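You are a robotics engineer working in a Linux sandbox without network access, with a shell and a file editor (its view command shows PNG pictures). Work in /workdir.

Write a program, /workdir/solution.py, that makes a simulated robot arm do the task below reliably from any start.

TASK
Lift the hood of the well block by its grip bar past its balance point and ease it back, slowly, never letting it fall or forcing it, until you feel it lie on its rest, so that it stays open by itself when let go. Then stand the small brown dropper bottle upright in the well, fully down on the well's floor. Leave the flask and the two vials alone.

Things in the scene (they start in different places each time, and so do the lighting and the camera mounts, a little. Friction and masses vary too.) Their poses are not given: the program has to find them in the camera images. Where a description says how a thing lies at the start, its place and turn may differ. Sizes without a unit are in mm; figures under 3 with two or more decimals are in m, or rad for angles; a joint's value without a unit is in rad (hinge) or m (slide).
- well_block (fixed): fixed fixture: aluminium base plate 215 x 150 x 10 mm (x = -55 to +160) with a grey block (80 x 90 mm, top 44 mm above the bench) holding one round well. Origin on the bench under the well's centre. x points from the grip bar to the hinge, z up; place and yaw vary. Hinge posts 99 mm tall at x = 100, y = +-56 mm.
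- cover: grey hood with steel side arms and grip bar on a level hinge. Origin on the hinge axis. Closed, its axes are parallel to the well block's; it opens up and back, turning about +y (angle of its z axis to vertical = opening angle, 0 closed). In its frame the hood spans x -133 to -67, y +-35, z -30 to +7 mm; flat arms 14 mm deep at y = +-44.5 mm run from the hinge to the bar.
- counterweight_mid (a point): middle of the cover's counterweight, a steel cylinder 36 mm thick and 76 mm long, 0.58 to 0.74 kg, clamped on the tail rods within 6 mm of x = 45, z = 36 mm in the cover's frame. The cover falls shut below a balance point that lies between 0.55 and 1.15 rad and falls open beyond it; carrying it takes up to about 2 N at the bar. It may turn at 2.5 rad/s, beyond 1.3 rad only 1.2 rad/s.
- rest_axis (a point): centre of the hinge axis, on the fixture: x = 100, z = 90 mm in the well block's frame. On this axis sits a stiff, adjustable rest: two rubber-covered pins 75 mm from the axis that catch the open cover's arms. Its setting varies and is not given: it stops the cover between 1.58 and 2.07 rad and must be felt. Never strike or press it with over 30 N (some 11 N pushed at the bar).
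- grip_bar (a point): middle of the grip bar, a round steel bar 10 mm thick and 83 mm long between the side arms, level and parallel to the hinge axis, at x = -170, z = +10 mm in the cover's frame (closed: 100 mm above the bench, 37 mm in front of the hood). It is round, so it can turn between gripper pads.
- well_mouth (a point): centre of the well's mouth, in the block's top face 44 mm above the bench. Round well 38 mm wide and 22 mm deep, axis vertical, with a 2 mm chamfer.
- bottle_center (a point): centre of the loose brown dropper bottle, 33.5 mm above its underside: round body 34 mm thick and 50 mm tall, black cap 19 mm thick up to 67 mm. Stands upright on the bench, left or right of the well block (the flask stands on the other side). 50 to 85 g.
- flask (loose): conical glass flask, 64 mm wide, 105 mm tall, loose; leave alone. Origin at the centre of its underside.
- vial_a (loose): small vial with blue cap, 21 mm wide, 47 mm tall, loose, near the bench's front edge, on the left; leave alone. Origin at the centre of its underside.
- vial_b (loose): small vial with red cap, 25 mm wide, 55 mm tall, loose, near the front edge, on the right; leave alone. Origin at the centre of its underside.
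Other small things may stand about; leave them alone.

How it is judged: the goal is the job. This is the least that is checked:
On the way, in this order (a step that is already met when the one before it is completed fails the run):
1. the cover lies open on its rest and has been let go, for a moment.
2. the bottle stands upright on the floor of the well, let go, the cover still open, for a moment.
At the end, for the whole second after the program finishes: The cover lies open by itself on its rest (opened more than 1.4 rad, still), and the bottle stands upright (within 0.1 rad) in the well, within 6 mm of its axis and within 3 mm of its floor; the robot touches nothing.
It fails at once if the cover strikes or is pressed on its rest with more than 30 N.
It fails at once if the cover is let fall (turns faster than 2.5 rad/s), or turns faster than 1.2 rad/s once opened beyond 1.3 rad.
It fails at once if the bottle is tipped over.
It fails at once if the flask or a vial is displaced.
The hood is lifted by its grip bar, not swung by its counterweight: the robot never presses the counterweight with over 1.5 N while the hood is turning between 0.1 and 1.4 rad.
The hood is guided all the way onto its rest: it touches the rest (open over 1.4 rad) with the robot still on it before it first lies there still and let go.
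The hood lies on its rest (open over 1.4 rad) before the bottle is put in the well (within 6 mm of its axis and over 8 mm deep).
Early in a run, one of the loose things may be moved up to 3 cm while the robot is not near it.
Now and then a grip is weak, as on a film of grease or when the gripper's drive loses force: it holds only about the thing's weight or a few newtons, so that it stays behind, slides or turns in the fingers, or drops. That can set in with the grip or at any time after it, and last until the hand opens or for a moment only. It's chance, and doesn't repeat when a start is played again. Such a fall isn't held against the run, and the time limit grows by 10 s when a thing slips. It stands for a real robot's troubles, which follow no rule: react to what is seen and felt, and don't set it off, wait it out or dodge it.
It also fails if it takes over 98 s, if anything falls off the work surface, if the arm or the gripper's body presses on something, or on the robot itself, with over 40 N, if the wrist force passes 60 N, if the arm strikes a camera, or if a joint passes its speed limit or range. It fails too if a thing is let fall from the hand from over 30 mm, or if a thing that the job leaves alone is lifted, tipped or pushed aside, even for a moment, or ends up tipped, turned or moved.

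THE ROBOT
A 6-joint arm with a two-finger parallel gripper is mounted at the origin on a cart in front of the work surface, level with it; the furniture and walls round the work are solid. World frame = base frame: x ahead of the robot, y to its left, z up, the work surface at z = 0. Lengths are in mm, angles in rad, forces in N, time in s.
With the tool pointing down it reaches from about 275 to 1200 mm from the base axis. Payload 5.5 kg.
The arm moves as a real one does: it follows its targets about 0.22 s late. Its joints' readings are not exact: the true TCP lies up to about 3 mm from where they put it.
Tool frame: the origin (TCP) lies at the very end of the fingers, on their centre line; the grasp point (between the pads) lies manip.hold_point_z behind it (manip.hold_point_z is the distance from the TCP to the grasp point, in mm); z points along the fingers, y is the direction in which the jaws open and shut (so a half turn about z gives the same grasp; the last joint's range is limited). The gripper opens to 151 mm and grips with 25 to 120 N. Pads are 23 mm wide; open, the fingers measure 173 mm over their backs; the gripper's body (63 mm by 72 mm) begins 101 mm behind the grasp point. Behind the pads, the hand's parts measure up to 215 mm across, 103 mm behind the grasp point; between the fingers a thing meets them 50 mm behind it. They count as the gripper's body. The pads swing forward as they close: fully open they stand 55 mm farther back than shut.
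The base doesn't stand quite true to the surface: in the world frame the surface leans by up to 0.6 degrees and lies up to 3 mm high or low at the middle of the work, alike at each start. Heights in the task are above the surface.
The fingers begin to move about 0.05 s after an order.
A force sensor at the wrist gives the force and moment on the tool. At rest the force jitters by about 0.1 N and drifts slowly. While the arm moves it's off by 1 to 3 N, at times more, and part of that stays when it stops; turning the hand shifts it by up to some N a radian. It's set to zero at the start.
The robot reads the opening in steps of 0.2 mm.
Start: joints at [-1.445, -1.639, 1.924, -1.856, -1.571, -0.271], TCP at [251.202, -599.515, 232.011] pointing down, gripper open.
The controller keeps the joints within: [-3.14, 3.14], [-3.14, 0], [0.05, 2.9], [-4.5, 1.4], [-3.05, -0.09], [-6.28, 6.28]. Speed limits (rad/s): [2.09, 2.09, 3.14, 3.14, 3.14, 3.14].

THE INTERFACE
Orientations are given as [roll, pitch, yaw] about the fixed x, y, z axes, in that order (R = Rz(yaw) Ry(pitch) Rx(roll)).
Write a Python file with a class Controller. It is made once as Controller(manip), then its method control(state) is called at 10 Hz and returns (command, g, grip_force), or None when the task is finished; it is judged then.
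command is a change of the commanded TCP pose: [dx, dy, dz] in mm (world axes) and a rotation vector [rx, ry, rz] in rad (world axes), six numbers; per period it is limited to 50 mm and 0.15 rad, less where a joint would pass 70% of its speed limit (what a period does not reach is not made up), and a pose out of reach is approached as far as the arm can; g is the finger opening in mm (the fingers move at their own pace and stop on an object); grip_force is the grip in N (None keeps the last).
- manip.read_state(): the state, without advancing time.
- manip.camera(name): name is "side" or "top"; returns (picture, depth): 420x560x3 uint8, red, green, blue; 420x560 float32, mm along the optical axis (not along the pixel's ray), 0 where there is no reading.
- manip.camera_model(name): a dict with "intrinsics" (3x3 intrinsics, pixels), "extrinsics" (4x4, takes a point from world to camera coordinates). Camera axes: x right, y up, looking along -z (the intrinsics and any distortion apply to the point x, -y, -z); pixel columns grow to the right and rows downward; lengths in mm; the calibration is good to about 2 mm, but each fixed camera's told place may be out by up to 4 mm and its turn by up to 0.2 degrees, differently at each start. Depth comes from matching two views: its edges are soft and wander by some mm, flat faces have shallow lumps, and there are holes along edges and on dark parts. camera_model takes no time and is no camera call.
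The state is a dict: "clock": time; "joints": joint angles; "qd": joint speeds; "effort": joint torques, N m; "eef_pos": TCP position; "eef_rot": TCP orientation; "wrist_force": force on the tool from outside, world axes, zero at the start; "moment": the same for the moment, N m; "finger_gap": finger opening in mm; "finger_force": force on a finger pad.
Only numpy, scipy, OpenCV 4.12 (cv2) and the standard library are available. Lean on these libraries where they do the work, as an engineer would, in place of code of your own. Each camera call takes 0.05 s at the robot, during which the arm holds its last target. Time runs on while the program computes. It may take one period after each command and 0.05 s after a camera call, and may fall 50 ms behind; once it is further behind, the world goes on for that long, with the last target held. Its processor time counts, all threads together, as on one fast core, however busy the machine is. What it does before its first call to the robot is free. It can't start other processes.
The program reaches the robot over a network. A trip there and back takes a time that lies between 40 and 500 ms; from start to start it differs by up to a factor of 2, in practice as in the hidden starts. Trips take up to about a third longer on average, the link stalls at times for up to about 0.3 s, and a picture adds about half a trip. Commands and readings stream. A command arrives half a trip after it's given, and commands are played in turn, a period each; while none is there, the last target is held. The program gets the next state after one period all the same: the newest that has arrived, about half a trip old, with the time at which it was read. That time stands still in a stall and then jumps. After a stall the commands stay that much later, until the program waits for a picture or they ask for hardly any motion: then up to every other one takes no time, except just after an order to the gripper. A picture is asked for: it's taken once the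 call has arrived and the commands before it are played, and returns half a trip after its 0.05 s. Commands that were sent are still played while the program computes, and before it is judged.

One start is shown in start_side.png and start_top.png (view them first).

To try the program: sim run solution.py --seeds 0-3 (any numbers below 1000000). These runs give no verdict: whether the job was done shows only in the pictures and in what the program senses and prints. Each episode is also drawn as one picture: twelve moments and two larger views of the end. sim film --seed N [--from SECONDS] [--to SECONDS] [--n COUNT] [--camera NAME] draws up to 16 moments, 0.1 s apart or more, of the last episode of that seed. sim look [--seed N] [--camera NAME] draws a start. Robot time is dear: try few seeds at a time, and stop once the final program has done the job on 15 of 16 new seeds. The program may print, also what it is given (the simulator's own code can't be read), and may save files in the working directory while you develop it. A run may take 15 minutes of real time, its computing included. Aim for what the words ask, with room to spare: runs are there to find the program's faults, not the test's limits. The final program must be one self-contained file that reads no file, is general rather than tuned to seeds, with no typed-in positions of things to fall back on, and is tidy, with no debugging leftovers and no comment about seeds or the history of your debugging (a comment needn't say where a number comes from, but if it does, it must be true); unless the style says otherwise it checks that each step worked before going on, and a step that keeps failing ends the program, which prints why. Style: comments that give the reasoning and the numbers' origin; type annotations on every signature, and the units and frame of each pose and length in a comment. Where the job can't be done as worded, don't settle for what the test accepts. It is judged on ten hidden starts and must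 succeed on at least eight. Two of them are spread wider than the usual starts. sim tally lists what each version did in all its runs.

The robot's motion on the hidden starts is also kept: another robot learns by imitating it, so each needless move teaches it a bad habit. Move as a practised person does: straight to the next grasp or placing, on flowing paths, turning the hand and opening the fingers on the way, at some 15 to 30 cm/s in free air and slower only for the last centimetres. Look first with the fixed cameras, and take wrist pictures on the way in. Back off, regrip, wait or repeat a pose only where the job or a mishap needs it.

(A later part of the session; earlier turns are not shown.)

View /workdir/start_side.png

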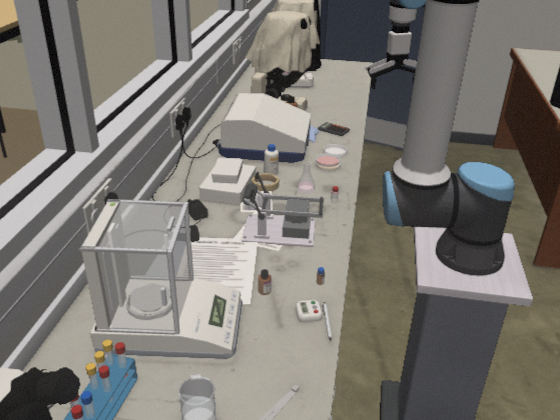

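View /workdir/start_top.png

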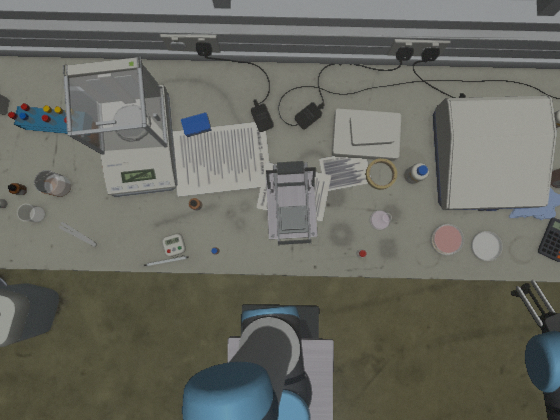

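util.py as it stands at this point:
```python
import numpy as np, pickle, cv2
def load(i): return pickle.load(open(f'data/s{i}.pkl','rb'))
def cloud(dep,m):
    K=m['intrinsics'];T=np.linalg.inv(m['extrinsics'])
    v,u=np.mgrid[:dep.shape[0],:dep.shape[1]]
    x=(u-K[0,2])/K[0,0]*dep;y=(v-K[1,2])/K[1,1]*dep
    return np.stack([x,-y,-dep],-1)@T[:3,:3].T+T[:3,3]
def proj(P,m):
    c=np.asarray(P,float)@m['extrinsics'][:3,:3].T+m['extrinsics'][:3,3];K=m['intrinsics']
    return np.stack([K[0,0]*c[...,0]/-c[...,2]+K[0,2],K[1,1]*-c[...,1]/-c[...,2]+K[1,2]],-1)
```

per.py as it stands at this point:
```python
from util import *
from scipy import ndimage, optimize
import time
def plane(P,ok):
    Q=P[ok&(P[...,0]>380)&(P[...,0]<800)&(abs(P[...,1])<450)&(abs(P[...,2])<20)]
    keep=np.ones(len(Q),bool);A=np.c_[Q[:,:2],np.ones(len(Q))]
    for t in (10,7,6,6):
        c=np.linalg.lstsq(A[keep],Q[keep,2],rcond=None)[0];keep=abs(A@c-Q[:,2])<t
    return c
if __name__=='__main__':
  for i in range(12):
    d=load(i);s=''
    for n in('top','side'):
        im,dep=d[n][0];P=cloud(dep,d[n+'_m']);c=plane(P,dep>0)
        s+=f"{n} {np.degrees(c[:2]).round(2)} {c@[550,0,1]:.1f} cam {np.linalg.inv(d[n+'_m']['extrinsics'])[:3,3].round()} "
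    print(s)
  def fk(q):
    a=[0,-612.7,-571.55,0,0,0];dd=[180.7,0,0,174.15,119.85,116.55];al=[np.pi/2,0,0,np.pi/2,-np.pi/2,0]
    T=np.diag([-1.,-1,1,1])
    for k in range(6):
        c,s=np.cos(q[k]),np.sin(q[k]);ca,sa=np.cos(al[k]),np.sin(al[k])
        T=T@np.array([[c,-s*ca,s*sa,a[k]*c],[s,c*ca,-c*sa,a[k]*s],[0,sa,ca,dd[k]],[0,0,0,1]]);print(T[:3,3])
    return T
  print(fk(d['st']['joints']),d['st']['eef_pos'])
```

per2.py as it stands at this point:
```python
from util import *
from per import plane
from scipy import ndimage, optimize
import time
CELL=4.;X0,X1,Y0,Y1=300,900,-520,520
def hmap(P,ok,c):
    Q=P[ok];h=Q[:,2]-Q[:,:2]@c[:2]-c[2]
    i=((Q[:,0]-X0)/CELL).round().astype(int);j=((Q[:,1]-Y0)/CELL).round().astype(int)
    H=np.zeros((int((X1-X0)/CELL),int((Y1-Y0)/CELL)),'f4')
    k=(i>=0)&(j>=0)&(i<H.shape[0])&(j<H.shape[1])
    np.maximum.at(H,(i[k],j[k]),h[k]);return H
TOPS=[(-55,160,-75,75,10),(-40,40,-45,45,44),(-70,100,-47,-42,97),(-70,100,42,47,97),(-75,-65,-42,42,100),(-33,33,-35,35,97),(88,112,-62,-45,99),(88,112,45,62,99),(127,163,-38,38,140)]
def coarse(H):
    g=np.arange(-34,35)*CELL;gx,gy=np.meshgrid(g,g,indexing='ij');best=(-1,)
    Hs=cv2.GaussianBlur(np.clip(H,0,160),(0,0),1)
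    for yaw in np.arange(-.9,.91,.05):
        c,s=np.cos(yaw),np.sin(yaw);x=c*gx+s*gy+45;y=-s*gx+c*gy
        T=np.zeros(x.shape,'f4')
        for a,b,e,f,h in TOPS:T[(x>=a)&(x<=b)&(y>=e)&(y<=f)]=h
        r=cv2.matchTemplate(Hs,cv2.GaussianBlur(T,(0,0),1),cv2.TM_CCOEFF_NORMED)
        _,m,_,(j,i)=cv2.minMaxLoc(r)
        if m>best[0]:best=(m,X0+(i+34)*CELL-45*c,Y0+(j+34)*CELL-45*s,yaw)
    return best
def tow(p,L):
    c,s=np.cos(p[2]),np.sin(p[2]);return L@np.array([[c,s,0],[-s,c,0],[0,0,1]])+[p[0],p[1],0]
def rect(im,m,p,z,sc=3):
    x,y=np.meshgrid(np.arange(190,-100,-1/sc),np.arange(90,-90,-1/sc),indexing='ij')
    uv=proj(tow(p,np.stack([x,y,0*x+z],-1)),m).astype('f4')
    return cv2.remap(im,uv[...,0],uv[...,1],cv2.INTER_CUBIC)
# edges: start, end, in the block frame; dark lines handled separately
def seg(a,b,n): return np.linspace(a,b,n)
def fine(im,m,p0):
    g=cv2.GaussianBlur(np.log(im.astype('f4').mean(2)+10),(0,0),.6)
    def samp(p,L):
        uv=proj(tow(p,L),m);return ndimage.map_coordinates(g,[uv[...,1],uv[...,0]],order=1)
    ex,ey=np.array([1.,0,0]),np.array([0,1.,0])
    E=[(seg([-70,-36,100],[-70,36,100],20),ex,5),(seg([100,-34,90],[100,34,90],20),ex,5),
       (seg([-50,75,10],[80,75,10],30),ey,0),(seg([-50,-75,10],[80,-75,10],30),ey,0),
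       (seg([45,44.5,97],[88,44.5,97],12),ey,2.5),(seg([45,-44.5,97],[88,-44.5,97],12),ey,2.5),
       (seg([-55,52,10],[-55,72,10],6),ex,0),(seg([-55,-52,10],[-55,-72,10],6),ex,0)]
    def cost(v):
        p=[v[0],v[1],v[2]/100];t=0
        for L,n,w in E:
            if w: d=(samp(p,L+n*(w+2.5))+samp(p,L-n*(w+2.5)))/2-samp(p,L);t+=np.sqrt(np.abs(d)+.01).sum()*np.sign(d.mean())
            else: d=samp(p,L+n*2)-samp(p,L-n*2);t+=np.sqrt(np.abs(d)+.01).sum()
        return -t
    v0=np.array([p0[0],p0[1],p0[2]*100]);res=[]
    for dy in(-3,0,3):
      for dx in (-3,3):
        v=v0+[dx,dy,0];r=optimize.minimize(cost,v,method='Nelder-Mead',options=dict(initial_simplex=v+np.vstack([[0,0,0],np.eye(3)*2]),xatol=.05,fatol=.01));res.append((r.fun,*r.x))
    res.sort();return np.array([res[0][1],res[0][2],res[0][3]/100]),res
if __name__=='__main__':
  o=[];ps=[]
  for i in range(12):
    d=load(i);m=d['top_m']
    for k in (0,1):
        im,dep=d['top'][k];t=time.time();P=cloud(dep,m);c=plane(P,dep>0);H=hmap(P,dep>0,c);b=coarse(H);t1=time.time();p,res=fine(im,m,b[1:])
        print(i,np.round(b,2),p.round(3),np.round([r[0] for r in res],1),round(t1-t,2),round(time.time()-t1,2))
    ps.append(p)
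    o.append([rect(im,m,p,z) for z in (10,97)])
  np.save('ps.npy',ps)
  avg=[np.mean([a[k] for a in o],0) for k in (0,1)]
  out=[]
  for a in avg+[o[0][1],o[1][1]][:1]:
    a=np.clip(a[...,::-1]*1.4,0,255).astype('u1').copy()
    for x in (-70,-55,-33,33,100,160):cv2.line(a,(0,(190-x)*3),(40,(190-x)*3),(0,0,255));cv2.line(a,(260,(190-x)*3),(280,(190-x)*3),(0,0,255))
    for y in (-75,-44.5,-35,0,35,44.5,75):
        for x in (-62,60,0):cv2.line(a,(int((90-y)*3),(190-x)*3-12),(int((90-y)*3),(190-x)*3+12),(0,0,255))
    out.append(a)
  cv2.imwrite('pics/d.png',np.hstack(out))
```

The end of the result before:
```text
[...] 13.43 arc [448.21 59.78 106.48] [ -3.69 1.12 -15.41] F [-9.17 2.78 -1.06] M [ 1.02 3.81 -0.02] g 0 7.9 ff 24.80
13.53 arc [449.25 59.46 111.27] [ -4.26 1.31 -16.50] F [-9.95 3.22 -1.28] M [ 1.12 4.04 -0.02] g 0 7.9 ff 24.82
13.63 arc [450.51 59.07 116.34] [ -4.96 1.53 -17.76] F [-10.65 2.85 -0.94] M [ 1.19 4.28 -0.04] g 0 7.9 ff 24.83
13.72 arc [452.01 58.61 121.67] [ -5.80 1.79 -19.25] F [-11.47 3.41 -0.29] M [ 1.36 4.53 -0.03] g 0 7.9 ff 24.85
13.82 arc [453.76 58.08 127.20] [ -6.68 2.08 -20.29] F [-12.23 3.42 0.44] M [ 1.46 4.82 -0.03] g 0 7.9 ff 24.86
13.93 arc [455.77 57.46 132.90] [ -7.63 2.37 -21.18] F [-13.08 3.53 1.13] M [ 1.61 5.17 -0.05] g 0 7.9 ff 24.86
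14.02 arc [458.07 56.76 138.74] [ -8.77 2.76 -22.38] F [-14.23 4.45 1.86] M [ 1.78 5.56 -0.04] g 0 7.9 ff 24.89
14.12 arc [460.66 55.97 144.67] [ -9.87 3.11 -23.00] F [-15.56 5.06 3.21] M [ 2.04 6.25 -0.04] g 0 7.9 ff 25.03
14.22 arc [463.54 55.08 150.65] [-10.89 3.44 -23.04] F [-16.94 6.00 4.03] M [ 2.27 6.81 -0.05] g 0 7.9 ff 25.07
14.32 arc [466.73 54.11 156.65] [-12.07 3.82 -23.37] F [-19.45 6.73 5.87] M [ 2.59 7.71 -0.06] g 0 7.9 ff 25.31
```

```bash
cd /workdir; cp data/log.pkl data/e1.pkl; python3 -c "
import pickle,numpy as np,cv2
from scipy.spatial.transform import Rotation as Rot
log,pics=pickle.load(open('data/e1.pkl','rb'));B=Rot.from_euler('z',-.297);o=np.array([511.85,40.3,-1])
for l in log:
  if l['tag']=='arc':
    p=B.inv().apply(l['eef_pos']-o)+[-100,0,18-90];F=B.inv().apply(l['wrist_force']);M=B.inv().apply(l['moment']);ph=np.arctan2(p[2],-p[0]);r=np.array([-np.cos(ph),0,np.sin(ph)]);t=np.array([np.sin(ph),0,np.cos(ph)])
    print(f\"{l['clock']:.2f} ph {ph:.3f} R {np.hypot(p[0],p[2]):.2f} y {p[1]:.2f} Fr {F@r:.1f} Ft {F@t:.1f} Fy {F[1]:.1f} My {M[1]:.2f} Fx {F[0]:.1f} Fz {F[2]:.1f}\",l['eef_rot'].round(4),l['finger_gap'],l['finger_force'])
g=pics['grip']
cv2.imwrite('pics/d.png',np.hstack([cv2.resize(g['side'][0][0][60:270,200:400,::-1],None,fx=4,fy=4,interpolation=cv2.INTER_CUBIC),cv2.resize(g['top'][0][0][100:310,170:370,::-1],None,fx=4,fy=4,interpolation=cv2.INTER_CUBIC)]))
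"
```

View /workdir/pics/d.png

View /workdir/pics/film_13_0.png

```text
12.43 ph 0.057 R 171.35 y -0.02 Fr 19.6 Ft 16.5 Fy -1.4 My 7.37 Fx -18.7 Fz 17.6 [ 3.1395e+00 -2.0000e-04 -1.8676e+00] 8.064 26.44038213416934
12.53 ph 0.057 R 171.34 y -0.01 Fr 19.8 Ft 16.6 Fy -1.5 My 7.42 Fx -18.8 Fz 17.7 [ 3.1395e+00 -2.0000e-04 -1.8676e+00] 8.064 26.450799610465765
12.62 ph 0.057 R 171.34 y -0.01 Fr 19.8 Ft 16.7 Fy -1.5 My 7.42 Fx -18.8 Fz 17.8 [ 3.1395e+00 -2.0000e-04 -1.8676e+00] 8.064 26.455207094550133
12.72 ph 0.057 R 171.34 y -0.00 Fr 18.9 Ft 15.4 Fy -1.4 My 7.12 Fx -18.0 Fz 16.4 [ 3.1395e+00 -2.0000e-04 -1.8676e+00] 8.064 26.210211776196957
12.83 ph 0.058 R 171.39 y -0.01 Fr 14.5 Ft 8.2 Fy -1.1 My 5.61 Fx -14.1 Fz 9.0 [ 3.1394e+00 -2.0000e-04 -1.8676e+00] 8.064 25.102382842451334
12.92 ph 0.059 R 171.57 y -0.01 Fr 8.3 Ft -2.3 Fy -0.7 My 3.43 Fx -8.4 Fz -1.8 [ 3.1390e+00 -2.0000e-04 -1.8677e+00] 7.872000000000001 24.743836666457355
13.03 ph 0.065 R 171.59 y -0.02 Fr 8.0 Ft -1.9 Fy -0.5 My 3.38 Fx -8.1 Fz -1.4 [ 3.1389e+00 -1.0000e-04 -1.8677e+00] 7.872000000000001 24.73497486440465
13.12 ph 0.073 R 171.60 y -0.02 Fr 8.4 Ft -1.9 Fy -0.4 My 3.47 Fx -8.5 Fz -1.3 [ 3.1388e+00 -1.0000e-04 -1.8677e+00] 7.872000000000001 24.737025804352015
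13.22 ph 0.084 R 171.61 y -0.02 Fr 8.6 Ft -2.2 Fy -0.5 My 3.59 Fx -8.7 Fz -1.4 [ 3.1387e+00 -1.0000e-04 -1.8677e+00] 7.872000000000001 24.738450825680047
13.32 ph 0.100 R 171.60 y -0.02 Fr 8.6 Ft -2.2 Fy -0.7 My 3.73 Fx -8.8 Fz -1.3 [ 3.1387e+00 -1.0000e-04 -1.8677e+00] 7.872000000000001 24.78869249112904
13.43 ph 0.117 R 171.59 y -0.01 Fr 9.4 Ft -2.2 Fy -0.0 My 3.94 Fx -9.6 Fz -1.1 [ 3.1386e+00 -1.0000e-04 -1.8677e+00] 7.872000000000001 24.800638896413147
13.53 ph 0.139 R 171.57 y 0.00 Fr 10.2 Ft -2.7 Fy 0.2 My 4.19 Fx -10.5 Fz -1.3 [ 3.1385e+00 -1.0000e-04 -1.8677e+00] 7.872000000000001 24.821832524612546
13.63 ph 0.161 R 171.57 y 0.01 Fr 10.7 Ft -2.7 Fy -0.4 My 4.44 Fx -11.0 Fz -0.9 [ 3.1384e+00 -1.0000e-04 -1.8677e+00] 7.872000000000001 24.834793265908957
13.72 ph 0.184 R 171.55 y 0.01 Fr 11.7 Ft -2.5 Fy -0.1 My 4.73 Fx -12.0 Fz -0.3 [ 3.1383e+00 -1.0000e-04 -1.8677e+00] 7.872000000000001 24.846205646172166
13.82 ph 0.211 R 171.55 y 0.04 Fr 12.5 Ft -2.2 Fy -0.3 My 5.03 Fx -12.7 Fz 0.4 [ 3.1382e+00 -1.0000e-04 -1.8677e+00] 7.872000000000001 24.855881268158555
13.93 ph 0.240 R 171.54 y 0.04 Fr 13.4 Ft -2.1 Fy -0.5 My 5.41 Fx -13.5 Fz 1.1 [ 3.1381 -0.     -1.8677] 7.872000000000001 24.862406132742763
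14.02 ph 0.268 R 171.54 y 0.07 Fr 14.9 Ft -2.1 Fy 0.1 My 5.83 Fx -14.9 Fz 1.9 [ 3.1379 -0.     -1.8676] 7.872000000000001 24.891836419701576
14.12 ph 0.300 R 171.54 y 0.09 Fr 16.6 Ft -1.8 Fy 0.3 My 6.58 Fx -16.4 Fz 3.2 [ 3.1377  0.     -1.8676] 7.872000000000001 25.033803563565016
14.22 ph 0.336 R 171.55 y 0.10 Fr 18.3 Ft -2.1 Fy 0.8 My 7.17 Fx -18.0 Fz 4.0 [ 3.1375  0.     -1.8676] 7.872000000000001 25.07256953045726
14.32 ph 0.372 R 171.56 y 0.12 Fr 21.3 Ft -2.0 Fy 0.7 My 8.13 Fx -20.6 Fz 5.9 [ 3.1372  0.     -1.8676] 7.872000000000001 25.30878759920597
```

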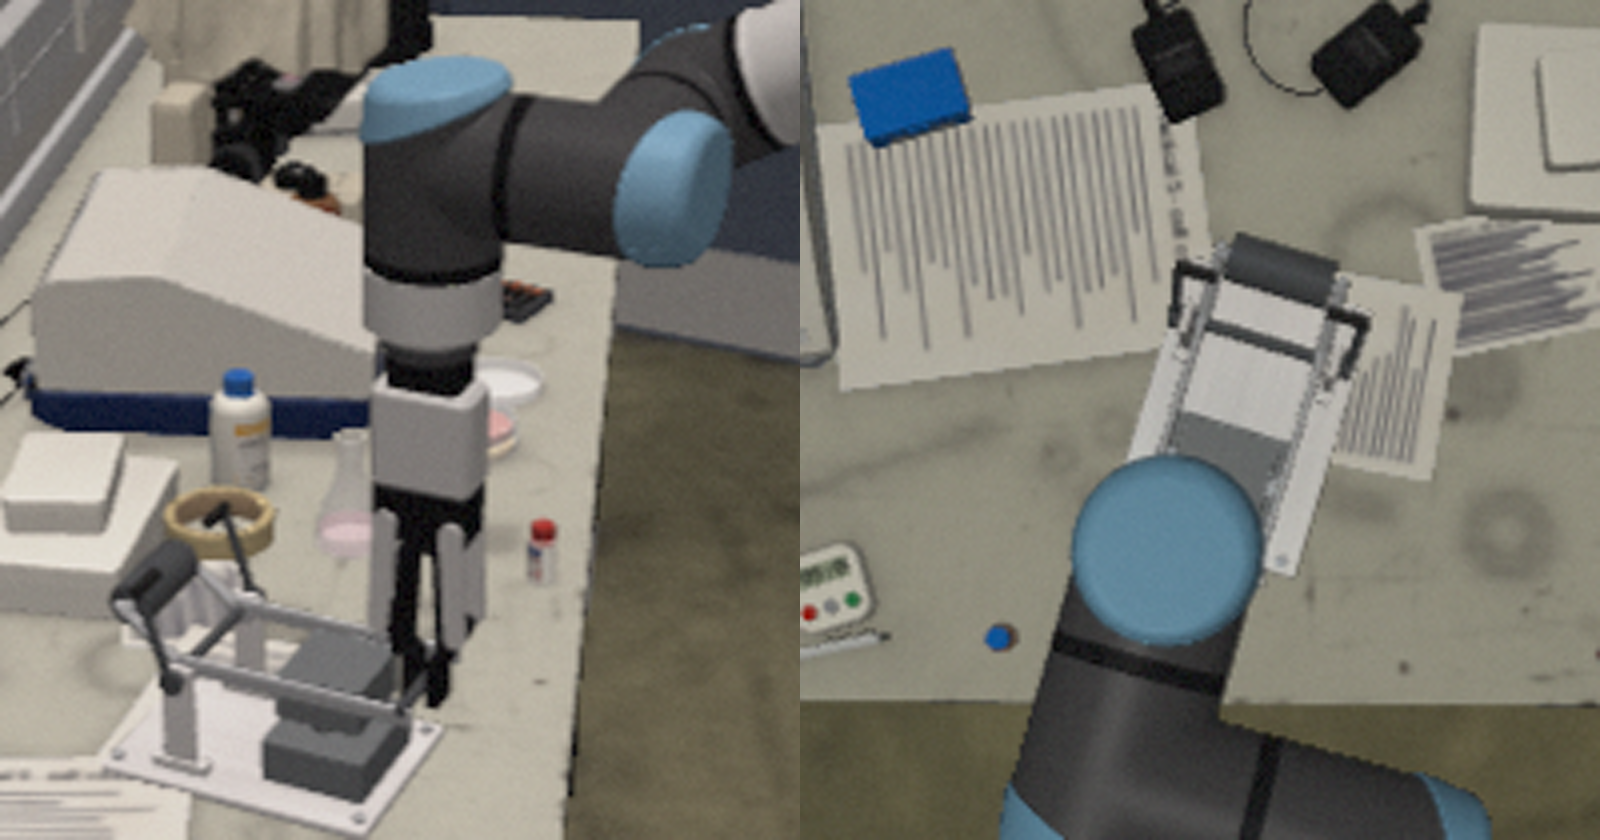

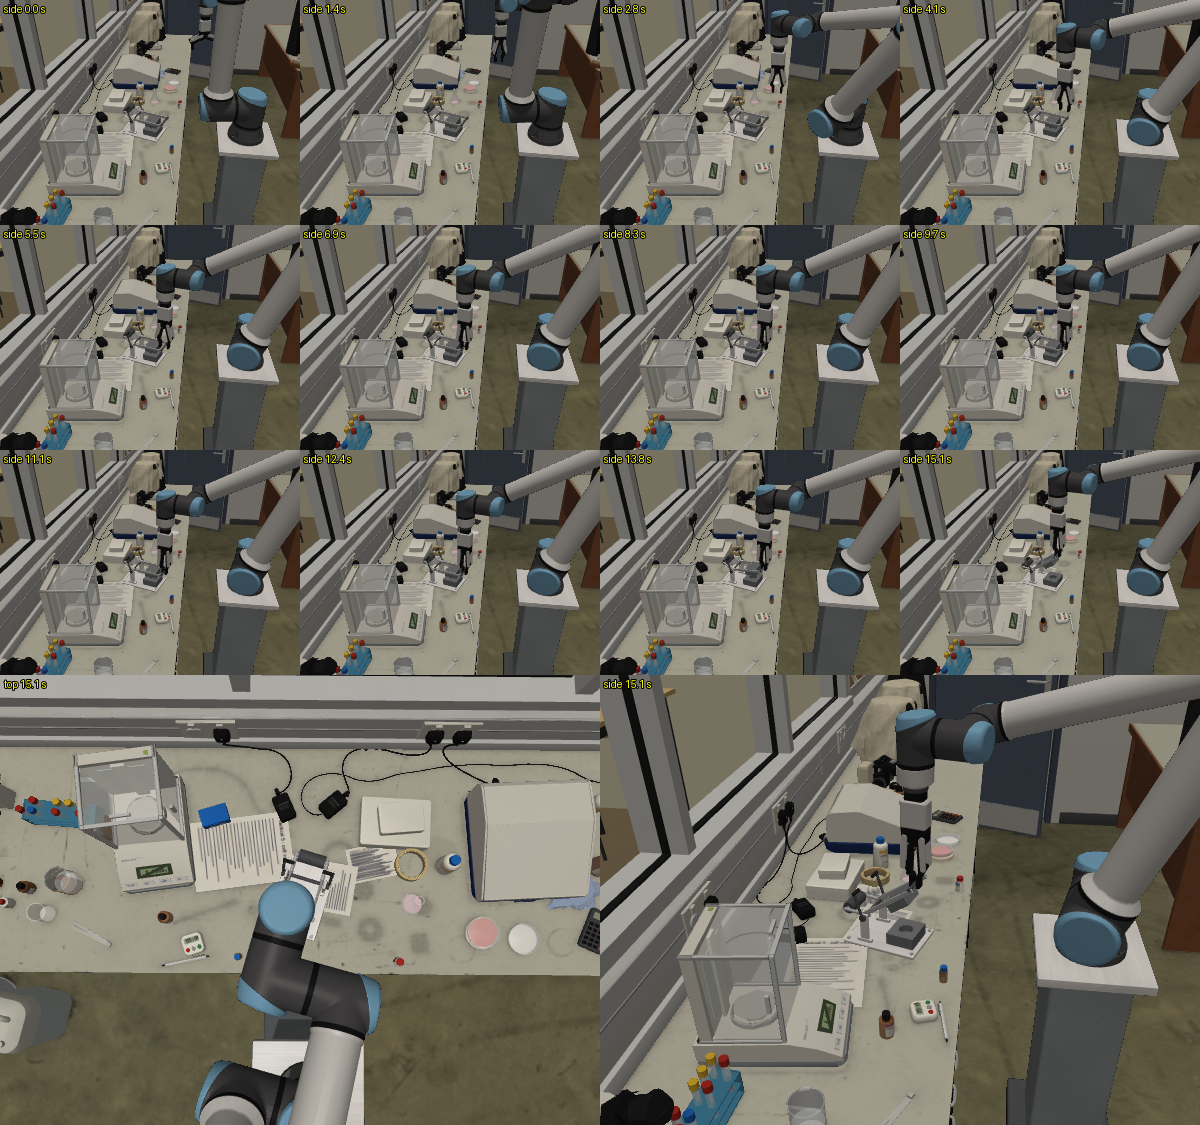

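```bash
cd /workdir; cat > b.py <<'E'
from util import *
from per import plane
ps=np.load('ps.npy');o=[];o2=[]
for i in range(12):
    d=load(i);m=d['top_m'];im,dep=d['top'][0];P=cloud(dep,m);f=im.astype('f4')
    br=(f[...,0]>1.35*f[...,1])&(f[...,1]>1.05*f[...,2])&(f[...,0]<2.6*f[...,1])
    G=cloud(np.full(dep.shape,1350.),m)
    br&=(abs(G[...,1])<480)&(G[...,0]>380)&(G[...,0]<750)
    s=cv2.GaussianBlur(br.astype('f4'),(0,0),4);v,u=np.unravel_index(s.argmax(),s.shape)
    c,sn=np.cos(ps[i,2]),np.sin(ps[i,2]);q=G[v,u,:2]-ps[i,:2]
    print(i,G[v,u].round(),s.max().round(2),'rel',np.round([c*q[0]+sn*q[1],-sn*q[0]+c*q[1]]),im[v,u],(dep[v-3:v+4,u-3:u+4]>0).mean().round(2),np.where(dep>0,P[...,2],0)[v-4:v+5,u-4:u+5].max().round())
    o.append(cv2.resize(im[v-16:v+16,u-16:u+16,::-1],None,fx=8,fy=8,interpolation=cv2.INTER_NEAREST))
    u,v=proj([*G[v,u,:2],33],d['side_m']).round().astype(int)
    o2.append(cv2.resize(d['side'][0][0][v-16:v+16,u-16:u+16,::-1],None,fx=8,fy=8,interpolation=cv2.INTER_NEAREST))
cv2.imwrite('pics/d.png',np.vstack([np.hstack(a) for a in (o[:6],o2[:6],o[6:],o2[6:])]))
d=load(0);P=cloud(d['side'][0][1],d['side_m']);Q=P[(d['side'][0][1]>0)&(abs(P[...,1])<400)&(P[...,0]>600)]
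for z in range(100,900,100):
    k=Q[(abs(Q[:,2]-z)<50)];print(z,np.percentile(k[:,0],[1,10,50]).round() if len(k) else 0)
from per2 import hmap
m=d['top_m'];im,dep=d['top'][0];P=cloud(dep,m)
cv2.imwrite('pics/h.png',cv2.resize(cv2.applyColorMap(np.clip(np.where(dep>0,P[...,2],0)/320*255,0,255).astype('u1'),cv2.COLORMAP_TURBO),None,fx=2,fy=2))
for u,v in((130,120),(180,120),(165,150),(420,172),(365,135),(490,150),(280,280),(300,50)):print(u,v,P[v,u].round())
E
python3 b.py
```

View /workdir/pics/d.png

View /workdir/pics/h.png

```text
0 [497. 423.  56.] 0.34 rel [-126.  362.] [31 22 19] 0.96 69.0
1 [525. 280.  55.] 0.36 rel [ 46. 118.] [20 17 14] 1.0 62.0
2 [410. 218.  74.] 0.34 rel [-198.  221.] [43 28 21] 1.0 66.0
3 [607. 261.  87.] 0.34 rel [ 68. 239.] [46 33 31] 0.73 63.0
4 [511. 249.  50.] 0.4 rel [-83. 112.] [28 29 26] 0.73 69.0
5 [594. 269.  94.] 0.41 rel [  0. 262.] [23 16 15] 0.76 62.0
6 [ 412. -172.   72.] 0.12 rel [ -82. -169.] [118  41  35] 0.9 56.0
7 [542. 306.  44.] 0.4 rel [-37. 164.] [12 15 10] 1.0 61.0
8 [ 481. -267.   77.] 0.37 rel [ -18. -410.] [18 18 16] 1.0 76.0
9 [ 547. -228.   85.] 0.34 rel [  57. -265.] [21 27 24] 0.94 71.0
10 [454. 412.  75.] 0.2 rel [-135.  430.] [71 58 45] 1.0 63.0
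11 [ 571. -373.   62.] 0.33 rel [ 218. -432.] [39 29 23] 1.0 63.0
100 [606. 632. 739.]
200 [713. 965. 980.]
300 [ 723.  991. 1023.]
400 [1012. 1017. 1066.]
500 [1017. 1021. 1066.]
600 [1018. 1023. 1066.]
700 [1016. 1020. 1063.]
800 0
130 120 [738. 397. 293.]
180 120 [823. 338.  -2.]
165 150 [711. 363.  75.]
420 172 [ 649. -384.   77.]
365 135 [ 757. -224.   82.]
490 150 [ 698. -557.  152.]
280 280 [ 279.   19. -826.]
300 50 [ 417.   32. 1406.]
```

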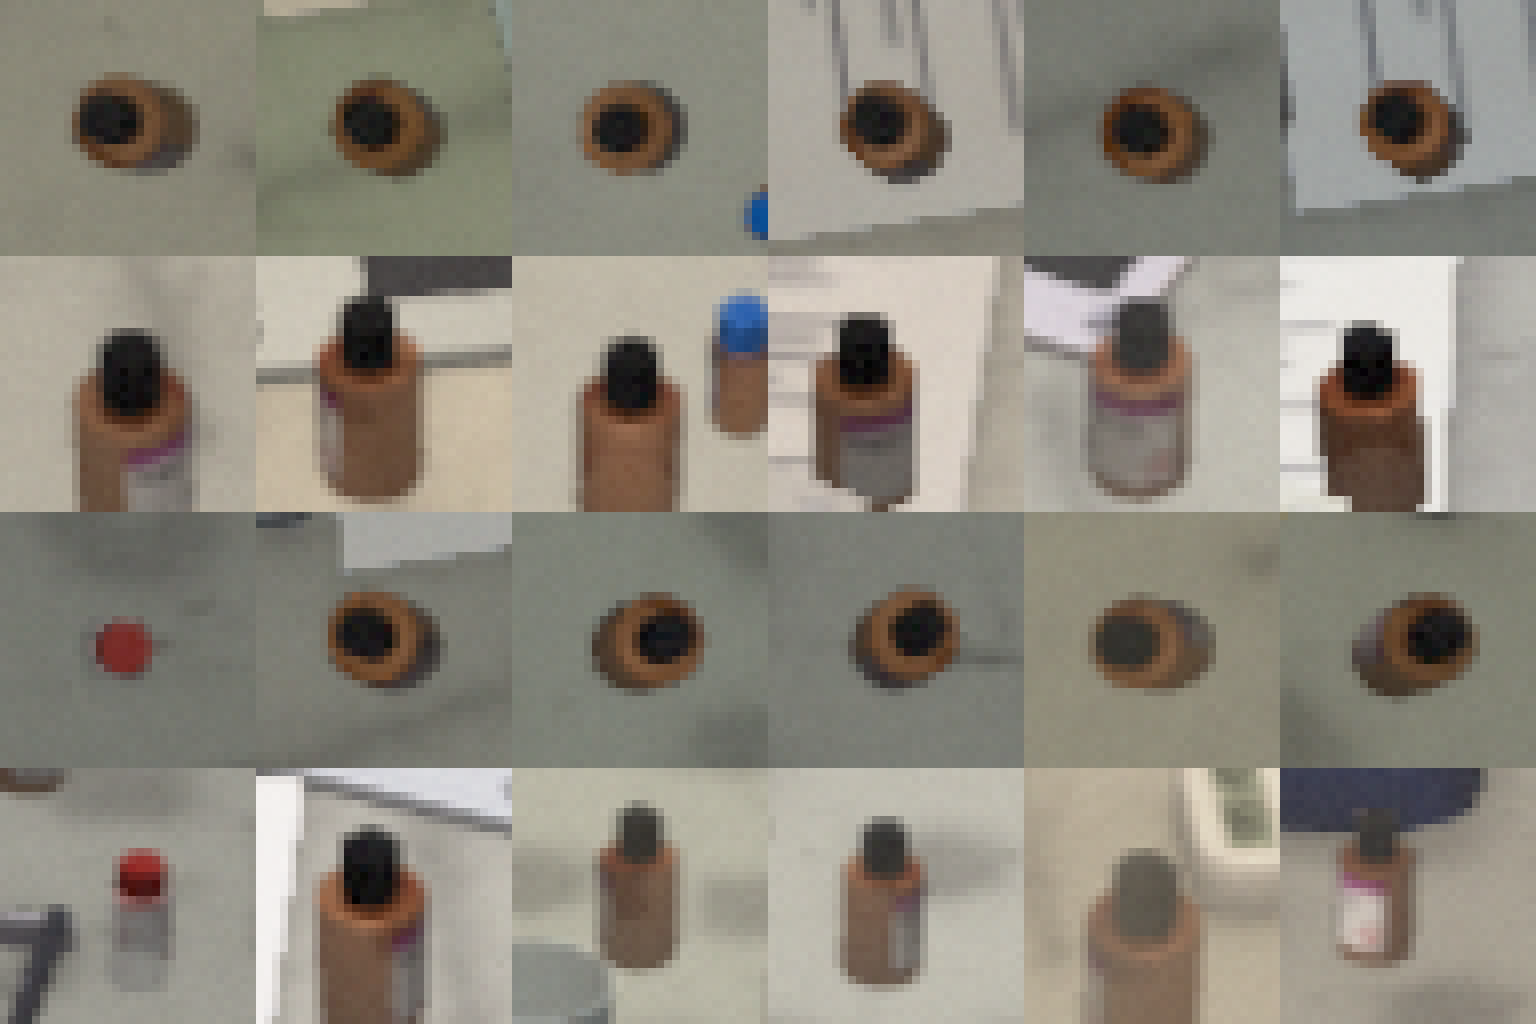

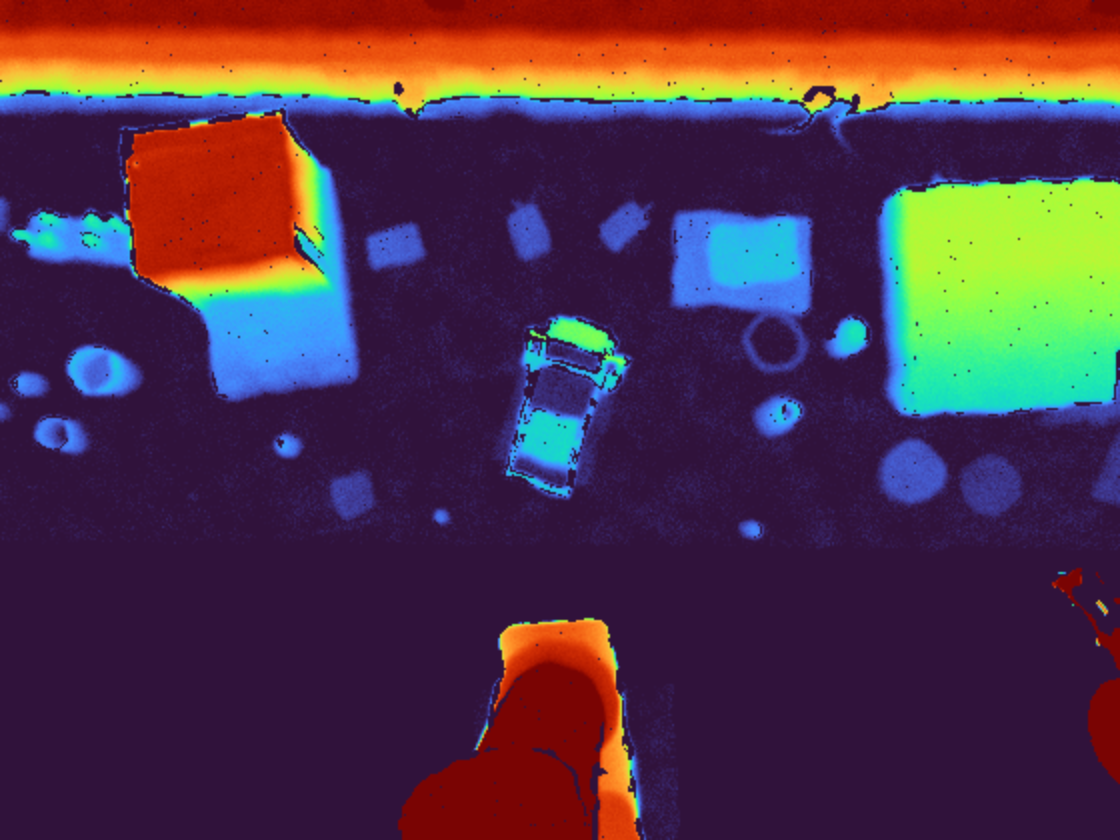

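```bash
cd /workdir; cat > solution.py <<'E'
"""Open the hood of the well block onto its rest, then stand the dropper bottle in the well.

Units: mm, rad, N, s.  Frames:
  world  the robot's base frame: x ahead, y left, z up, the bench near z = 0.
  block  origin on the bench under the well's centre, x from the grip bar to the hinge, z up.
  tool   origin at the end of the shut fingers, z along the fingers, y across the jaws.
"""
from __future__ import annotations

from dataclasses import dataclass
from typing import Any, Callable, Generator, Optional

import cv2
import numpy as np
from scipy import ndimage, optimize
from scipy.interpolate import BSpline
from scipy.spatial.transform import Rotation

Array = np.ndarray
State = dict[str, Any]
Command = tuple[Array, float, float]  # TCP step (mm, rad; world), opening (mm), grip force (N)
Steps = Generator[Command, None, Any]  # a piece of the job: one command per period

PERIOD = 0.1  # s
UP = np.array([0.0, 0.0, 1.0])

# The fixture and the bottle, from the task's description (mm; block frame).
HINGE = np.array([100.0, 0.0, 90.0])
BAR_RADIUS = float(np.hypot(170, 10))  # from the hinge axis to the grip bar's axis
BAR_LEAD = float(np.arctan2(10, 170))  # rad the bar stands above level when the cover is shut
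PIN_RADIUS = 75.0  # from the hinge axis to the rest's pins
REST_MIN, REST_MAX = 1.58, 2.07  # rad, opening angles at which the rest may be set
MOUTH_Z, FLOOR_Z = 44.0, 22.0
BODY_RADIUS, BODY_HEIGHT, CAP_RADIUS, BOTTLE_HEIGHT = 17.0, 50.0, 9.5, 67.0
# The shut fixture from above, as boxes (x0, x1, y0, y1, top), later ones covering earlier ones:
# plate, block, two arms, bar, hood, two posts, counterweight.
FIXTURE_TOPS = (
    (-55, 160, -75, 75, 10), (-40, 40, -45, 45, 44), (-70, 100, -47, -42, 97),
    (-70, 100, 42, 47, 97), (-75, -65, -42, 42, 100), (-33, 33, -35, 35, 97),
    (88, 112, -62, -45, 99), (88, 112, 45, 62, 99), (127, 163, -38, 38, 140))

# The part of the bench that is searched (world x and y, mm) and its grid, about a pixel wide.
MAP_LOW, MAP_HIGH, CELL = np.array([300.0, -640.0]), np.array([900.0, 640.0]), 4.0


class Failure(Exception):
    """A step that cannot be completed; the message says why."""


# ---------------------------------------------------------------------------------------------
# Seeing
# ---------------------------------------------------------------------------------------------

@dataclass
class Block:
    """The well block's pose in the world frame."""

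    origin: Array  # mm
    yaw: float  # rad

    def axes(self) -> Array:
        """Rotation matrix from the block frame to the world frame."""
        c, s = np.cos(self.yaw), np.sin(self.yaw)
        return np.array([[c, -s, 0.0], [s, c, 0.0], [0.0, 0.0, 1.0]])

    def to_world(self, points: Any) -> Array:
        """Points (..., 3; mm) from the block frame to the world frame."""
        return np.asarray(points, float) @ self.axes().T + self.origin

    def from_world(self, points: Array) -> Array:
        """Points (..., 3; mm) from the world frame to the block frame."""
        return (points - self.origin) @ self.axes()


class View:
    """One picture of a fixed camera, with its calibration."""

    def __init__(self, picture: Array, depth: Array, model: dict[str, Array]) -> None:
        self.colour = picture.astype(np.float32)
        self.depth = depth  # mm along the optical axis, 0 where there is no reading
        self.intrinsics = model["intrinsics"]
        self.extrinsics = model["extrinsics"]
        self.pose = np.linalg.inv(self.extrinsics)  # camera to world
        # Contrast in log brightness does not depend on the lighting.
        self.log_grey = cv2.GaussianBlur(np.log(self.colour.mean(axis=2) + 10), (0, 0), 0.6)

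    def project(self, points: Array) -> Array:
        """Pixels (column, row) of world points (..., 3; mm)."""
        local = (points @ self.extrinsics[:3, :3].T + self.extrinsics[:3, 3]) * [1, -1, -1]
        pixels = local @ self.intrinsics.T
        return pixels[..., :2] / pixels[..., 2:]

    def rays(self, columns: Array, rows: Array) -> Array:
        """World directions through pixels, scaled to 1 mm along the optical axis."""
        pixels = np.stack([columns, rows, np.ones_like(rows)], axis=-1)
        return (pixels @ np.linalg.inv(self.intrinsics).T * [1, -1, -1]) @ self.pose[:3, :3].T

    def cloud(self) -> Array:
        """World points (n, 3; mm) of all depth readings."""
        rows, columns = np.nonzero(self.depth)
        return self.pose[:3, 3] + self.rays(columns, rows) * self.depth[rows, columns, None]

    def brightness(self, points: Array) -> Array:
        """Log brightness seen at world points (..., 3; mm)."""
        pixels = self.project(points)
        return ndimage.map_coordinates(self.log_grey, [pixels[..., 1], pixels[..., 0]], order=1)


class HeightMap:
    """Heights above the bench (mm) on a grid in world x and y, from the top camera."""

    def __init__(self, view: View) -> None:
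        points = view.cloud()
        points = points[np.all((points[:, :2] > MAP_LOW) & (points[:, :2] < MAP_HIGH - CELL), 1)]
        # The depth is off by some mm as a whole, so heights count from the bench as it is seen.
        bench = np.median(points[np.abs(points[:, 2]) < 20, 2])
        cells = np.round((points[:, :2] - MAP_LOW) / CELL).astype(int)
        self.heights = np.zeros(((MAP_HIGH - MAP_LOW) / CELL).astype(int), np.float32)
        np.maximum.at(self.heights, tuple(cells.T), points[:, 2] - bench)
        self.xy = MAP_LOW + CELL * np.stack(np.indices(self.heights.shape), axis=-1)

    def points(self) -> Array:
        """World points (n, 3; mm) of all that stands clear of the depth's noise."""
        standing = self.heights > 18
        return np.column_stack([self.xy[standing], self.heights[standing]])


def match_fixture(bench: HeightMap) -> Block:
    """Rough pose of the shut fixture: the best match of its heights, tried at each yaw."""
    half, middle = 34, 45.0  # the template's half width (cells) and its centre's block x (mm)
    offsets = CELL * (np.stack(np.indices((2 * half + 1,) * 2), axis=-1) - half)
    scene = cv2.GaussianBlur(np.minimum(bench.heights, 160), (0, 0), 1)
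    best_score, best = 0.0, None
    for yaw in np.arange(-0.9, 0.91, 0.05):
        axes = Block(np.zeros(3), yaw).axes()[:2, :2]
        x, y = np.moveaxis(offsets @ axes + [middle, 0], -1, 0)
        template = np.zeros(x.shape, np.float32)
        for x0, x1, y0, y1, top in FIXTURE_TOPS:
            template[(x >= x0) & (x <= x1) & (y >= y0) & (y <= y1)] = top
        scores = cv2.matchTemplate(scene, cv2.GaussianBlur(template, (0, 0), 1),
                                   cv2.TM_CCOEFF_NORMED)
        _, score, _, (column, row) = cv2.minMaxLoc(scores)
        if score > best_score:
            origin = bench.xy[row + half, column + half] - middle * axes[:, 0]
            best_score, best = score, Block(np.append(origin, 0.0), yaw)
    if best_score < 0.7:  # the fixture scores about 0.9
        raise Failure("the well block with its cover shut is not in the top picture")
    return best


def refine_fixture(view: View, rough: Block) -> Block:
    """Fit the fixture's outlines to the colour picture, whose edges, unlike the depth's, are true."""
    along_x, along_y = np.eye(3)[:2]

    def line(start: tuple[float, ...], end: tuple[float, ...]) -> Array:
        return np.linspace(start, end, int(np.linalg.norm(np.subtract(end, start)) / 3))

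    # Each feature is a set of block-frame points and an offset (mm) across it.
    rods = [(line((-70, -36, 100), (-70, 36, 100)), 7.5 * along_x),  # grip bar
            (line((100, -34, 90), (100, 34, 90)), 7.5 * along_x)]  # hinge rod
    edges = []
    for side in (-1, 1):
        rods.append((line((45, side * 44.5, 97), (88, side * 44.5, 97)), 5 * along_y))  # arm
        edges += [(line((-50, side * 75, 10), (80, side * 75, 10)), 2 * along_y),  # plate's side
                  (line((-55, side * 52, 10), (-55, side * 72, 10)), 2 * along_x)]  # its front
    rod_points, rod_across, edge_points, edge_across = (
        np.vstack([np.broadcast_to(feature[k], feature[0].shape) for feature in group])
        for group in (rods, edges) for k in (0, 1))
    samples = np.vstack([rod_points, rod_points + rod_across, rod_points - rod_across,
                         edge_points + edge_across, edge_points - edge_across])
    splits = np.cumsum([len(rod_points)] * 3 + [len(edge_points)])

    def moved(change: Array) -> Block:
        """The rough pose changed by world x, y (mm) and a yaw given as mm at 100 mm."""
        return Block(rough.origin + [change[0], change[1], 0], rough.yaw + change[2] / 100)

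    def cost(change: Array) -> float:
        rod, ahead, behind, outer, inner = np.split(
            view.brightness(moved(change).to_world(samples)), splits)
        # A rod is darker than both its sides; an edge may step either way.  The root keeps
        # a few strong strangers, such as print on the papers, from outweighing the rest.
        contrast = np.concatenate([np.maximum((ahead + behind) / 2 - rod, 0), abs(outer - inner)])
        return -float(np.sqrt(contrast + 0.01).sum())

    start = optimize.brute(cost, [(-6, 6), (-7.5, 7.5), (-6, 6)], Ns=9, finish=None)
    simplex = start + np.vstack([np.zeros(3), np.eye(3)])
    return moved(optimize.minimize(cost, start, method="Nelder-Mead", options={
        "initial_simplex": simplex, "xatol": 0.05, "fatol": 0.01}).x)


def on_arc(angle: Any, radius: Any, y: Any = 0.0) -> Array:
    """Block-frame points (mm) at a radius from the hinge axis; angle 0 is towards -x, pi/2 up."""
    return HINGE + np.stack(np.broadcast_arrays(
        -radius * np.cos(angle), y, radius * np.sin(angle)), axis=-1)


def pin_angles(view: View, block: Block) -> list:
    angles = np.arange(1.55, 2.5, 0.004)[:, None]
    out = []
    for side in (-1, 1):
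        y = side * np.linspace(51, 66, 8)
        def seen(turn):
            return view.brightness(block.to_world(on_arc(angles + turn, PIN_RADIUS, y))).mean(axis=1)
        darkness = (seen(-0.11) + seen(0.11)) / 2 - seen(0)
        out.append((float(angles[darkness.argmax(), 0]), float(darkness.max())))
    return out


def spot_bottle(view: View, bench: HeightMap, centre: Array, reach: float) -> Optional[Array]:
    """World x, y (mm) of the upright bottle within reach (mm) of a centre, from the top camera."""
    # Seen from above it is a dark cap in a brown ring.  The picture is laid flat at the height
    # between shoulder and cap, on a grid twice as fine as the height map's.
    pitch = CELL / 2
    xy = MAP_LOW + pitch * np.stack(np.indices(2 * np.array(bench.heights.shape)), axis=-1)
    pixels = view.project(np.dstack([xy, np.full(xy.shape[:2], 55.0)])).astype(np.float32)
    flat = cv2.remap(view.colour, pixels, None, cv2.INTER_LINEAR)
    red = flat[..., 0]
    brown = np.maximum((red - flat[..., 2]) / (flat.sum(axis=2) + 60), 0)
    radius = pitch * np.hypot(*(np.indices((31, 31)) - 15))

    def ring(image: Array, inner: float, outer: float) -> Array:
        kernel = ((radius >= inner) & (radius <= outer)).astype(np.float32)
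        return cv2.filter2D(image, -1, kernel / kernel.sum())

    score = ring(brown, 11, 16) - np.maximum(ring(brown, 0, 6), ring(brown, 24, 30))
    tallest = ndimage.maximum_filter(bench.heights, 7).repeat(2, axis=0).repeat(2, axis=1)
    score *= ((ring(red, 0, 6) < 0.8 * ring(red, 11, 16)) & (abs(tallest - BOTTLE_HEIGHT) < 25)
              & (np.linalg.norm(xy - centre[:2], axis=-1) < reach))
    best = np.unravel_index(score.argmax(), score.shape)
    print('spot', score[best], np.where(np.linalg.norm(xy - xy[best], axis=-1) > 25, score, 0).max())
    return fit_bottle(view, xy[best]) if score[best] > 0.04 else None


def fit_bottle(view: View, guess: Array) -> Array:
    """World x, y (mm) of the standing bottle, by fitting a drawing of it to the top picture."""
    column, row = np.round(view.project(np.append(guess, BODY_HEIGHT))).astype(int)
    rows, columns = np.mgrid[row - 8:row + 9, column - 8:column + 9].reshape(2, -1)
    rays = view.rays(columns, rows)
    eye, drift = view.pose[:3, 3], rays[:, :2] / rays[:, 2:]
    colours = view.colour[rows, columns]

    def covered(xy: Array, radius: float, low: float, high: float) -> Array:
        """The share of each pixel, some 3 mm wide, that an upright cylinder fills."""
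        nearest = eye[2] + ((xy - eye[:2]) * drift).sum(axis=1) / (drift ** 2).sum(axis=1)
        passing = eye[:2] + drift * (np.clip(nearest, low, high) - eye[2])[:, None]
        return np.clip(0.5 + (radius - np.linalg.norm(passing - xy, axis=1)) / 4, 0, 1)

    def misfit(xy: Array) -> Array:
        cap = covered(xy, CAP_RADIUS, BODY_HEIGHT, BOTTLE_HEIGHT)
        shoulder = np.maximum(cap, covered(xy, BODY_RADIUS, BODY_HEIGHT - 4, BODY_HEIGHT - 2))
        body = np.maximum(shoulder, covered(xy, BODY_RADIUS, 0, BODY_HEIGHT - 2))
        parts = np.column_stack([cap, shoulder - cap, body - shoulder, 1 - body])
        return (parts @ np.linalg.lstsq(parts, colours, rcond=None)[0] - colours).ravel()

    return optimize.least_squares(misfit, guess, diff_step=1e-4, loss="soft_l1", f_scale=10).x
E
cat > t.py <<'E'
from util import load
from solution import *
import time
np.set_printoptions(precision=2,suppress=True)
ps=np.load('ps.npy')
for i in range(12):
    d=load(i)
    for k in (0,1):
        t=time.process_time();v=View(*d['top'][k],d['top_m']);h=HeightMap(v);b=refine_fixture(v,match_fixture(h));t1=time.process_time()
        q=spot_bottle(v,h,b.origin,600)
        print(i,b.origin[:2],round(b.yaw,3),np.array(pin_angles(v,b)).ravel().round(3).tolist(),q,round(t1-t,2),round(time.process_time()-t1,2))
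E
python3 t.py | paste - -
```

```text
spot 0.1156103 0.057534836	0 [511.76  40.34] -0.298 [1.87, 1.01, 1.862, 1.014] [501.26 430.68] 0.58 0.14
spot 0.118406214 0.059166864	0 [511.75  40.34] -0.298 [1.87, 1.019, 1.862, 1.062] [501.24 430.62] 0.52 0.11
spot 0.15262501 0.020219825	1 [515.86 153.67] 0.296 [1.91, 0.988, 1.962, 0.942] [528.68 285.59] 0.47 0.1
spot 0.15345931 0.020579848	1 [515.9  153.67] 0.296 [1.91, 0.973, 1.962, 0.94] [528.71 285.67] 0.58 0.1
spot 0.15073381 0.020254746	2 [544.43 -45.56] -0.244 [2.026, 0.854, 2.026, 0.815] [411.42 229.02] 0.53 0.11
spot 0.14881775 0.021147307	2 [544.36 -45.62] -0.242 [2.026, 0.831, 2.03, 0.803] [411.42 229.04] 0.51 0.1
spot 0.1352609 0.06856097	3 [557.48  17.36] 0.078 [2.222, 0.623, 2.266, 0.659] [615.19 275.04] 0.5 0.11
spot 0.13608077 0.06776136	3 [557.46  17.38] 0.078 [2.218, 0.612, 2.27, 0.649] [615.2  275.03] 0.5 0.11
spot 0.18779702 0.021824652	4 [563.75 118.98] -0.267 [2.214, 0.573, 2.19, 0.846] [511.87 253.87] 0.51 0.11
spot 0.18407644 0.02118711	4 [563.58 119.17] -0.27 [2.214, 0.616, 2.186, 0.894] [511.88 253.91] 0.53 0.13
spot 0.16329998 0.013568476	5 [517.52  19.55] -0.267 [2.006, 0.944, 2.054, 0.74] [605.54 281.61] 0.45 0.11
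spot 0.17007801 0.014760986	5 [517.85  19.58] -0.277 [2.01, 0.956, 2.034, 0.796] [605.55 281.6 ] 0.54 0.17
spot 0.11045853 0.023797467	6 [504.95  -9.92] -0.098 [1.882, 0.445, 1.85, 0.657] [ 473.05 -327.03] 0.44 0.11
spot 0.110638544 0.021821417	6 [505.11  -9.84] -0.102 [1.886, 0.45, 1.846, 0.664] [ 473.04 -327.03] 0.54 0.13
spot 0.17560296 0.06112175	7 [551.57 138.11] -0.18 [1.898, 0.905, 1.862, 1.115] [544.96 311.79] 0.48 0.14
spot 0.1772189 0.059779722	7 [551.6  138.09] -0.181 [1.898, 0.844, 1.862, 1.089] [544.93 311.75] 0.46 0.13
spot 0.16182609 0.019352473	8 [565.78 134.81] -0.17 [2.066, 0.732, 2.026, 0.988] [ 483.9  -279.78] 0.58 0.13
spot 0.16115363 0.019836761	8 [565.78 134.81] -0.169 [2.062, 0.748, 2.026, 0.996] [ 483.9  -279.78] 0.54 0.11
spot 0.16117044 0.020590836	9 [555.21  41.96] -0.259 [1.962, 0.682, 1.942, 0.976] [ 555.   -241.06] 0.54 0.11
spot 0.16167653 0.020956995	9 [555.17  41.88] -0.26 [1.966, 0.637, 1.942, 0.964] [ 554.98 -241.04] 0.52 0.12
spot 0.094262525 0.056582507	10 [495.71 -35.9 ] -0.204 [2.17, 0.679, 2.194, 0.603] [455.28 427.74] 0.58 0.16
spot 0.09359859 0.054935258	10 [495.77 -35.82] -0.2 [2.166, 0.708, 2.202, 0.576] [455.28 427.78] 0.56 0.12
spot 0.12372841 0.02231133	11 [485.66 103.9 ] -0.286 [1.914, 0.845, 1.902, 1.083] [ 574.22 -383.24] 0.49 0.14
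spot 0.12545253 0.02199502	11 [485.57 103.93] -0.285 [1.914, 0.819, 1.906, 1.1] [ 574.26 -383.32] 0.54 0.12
```

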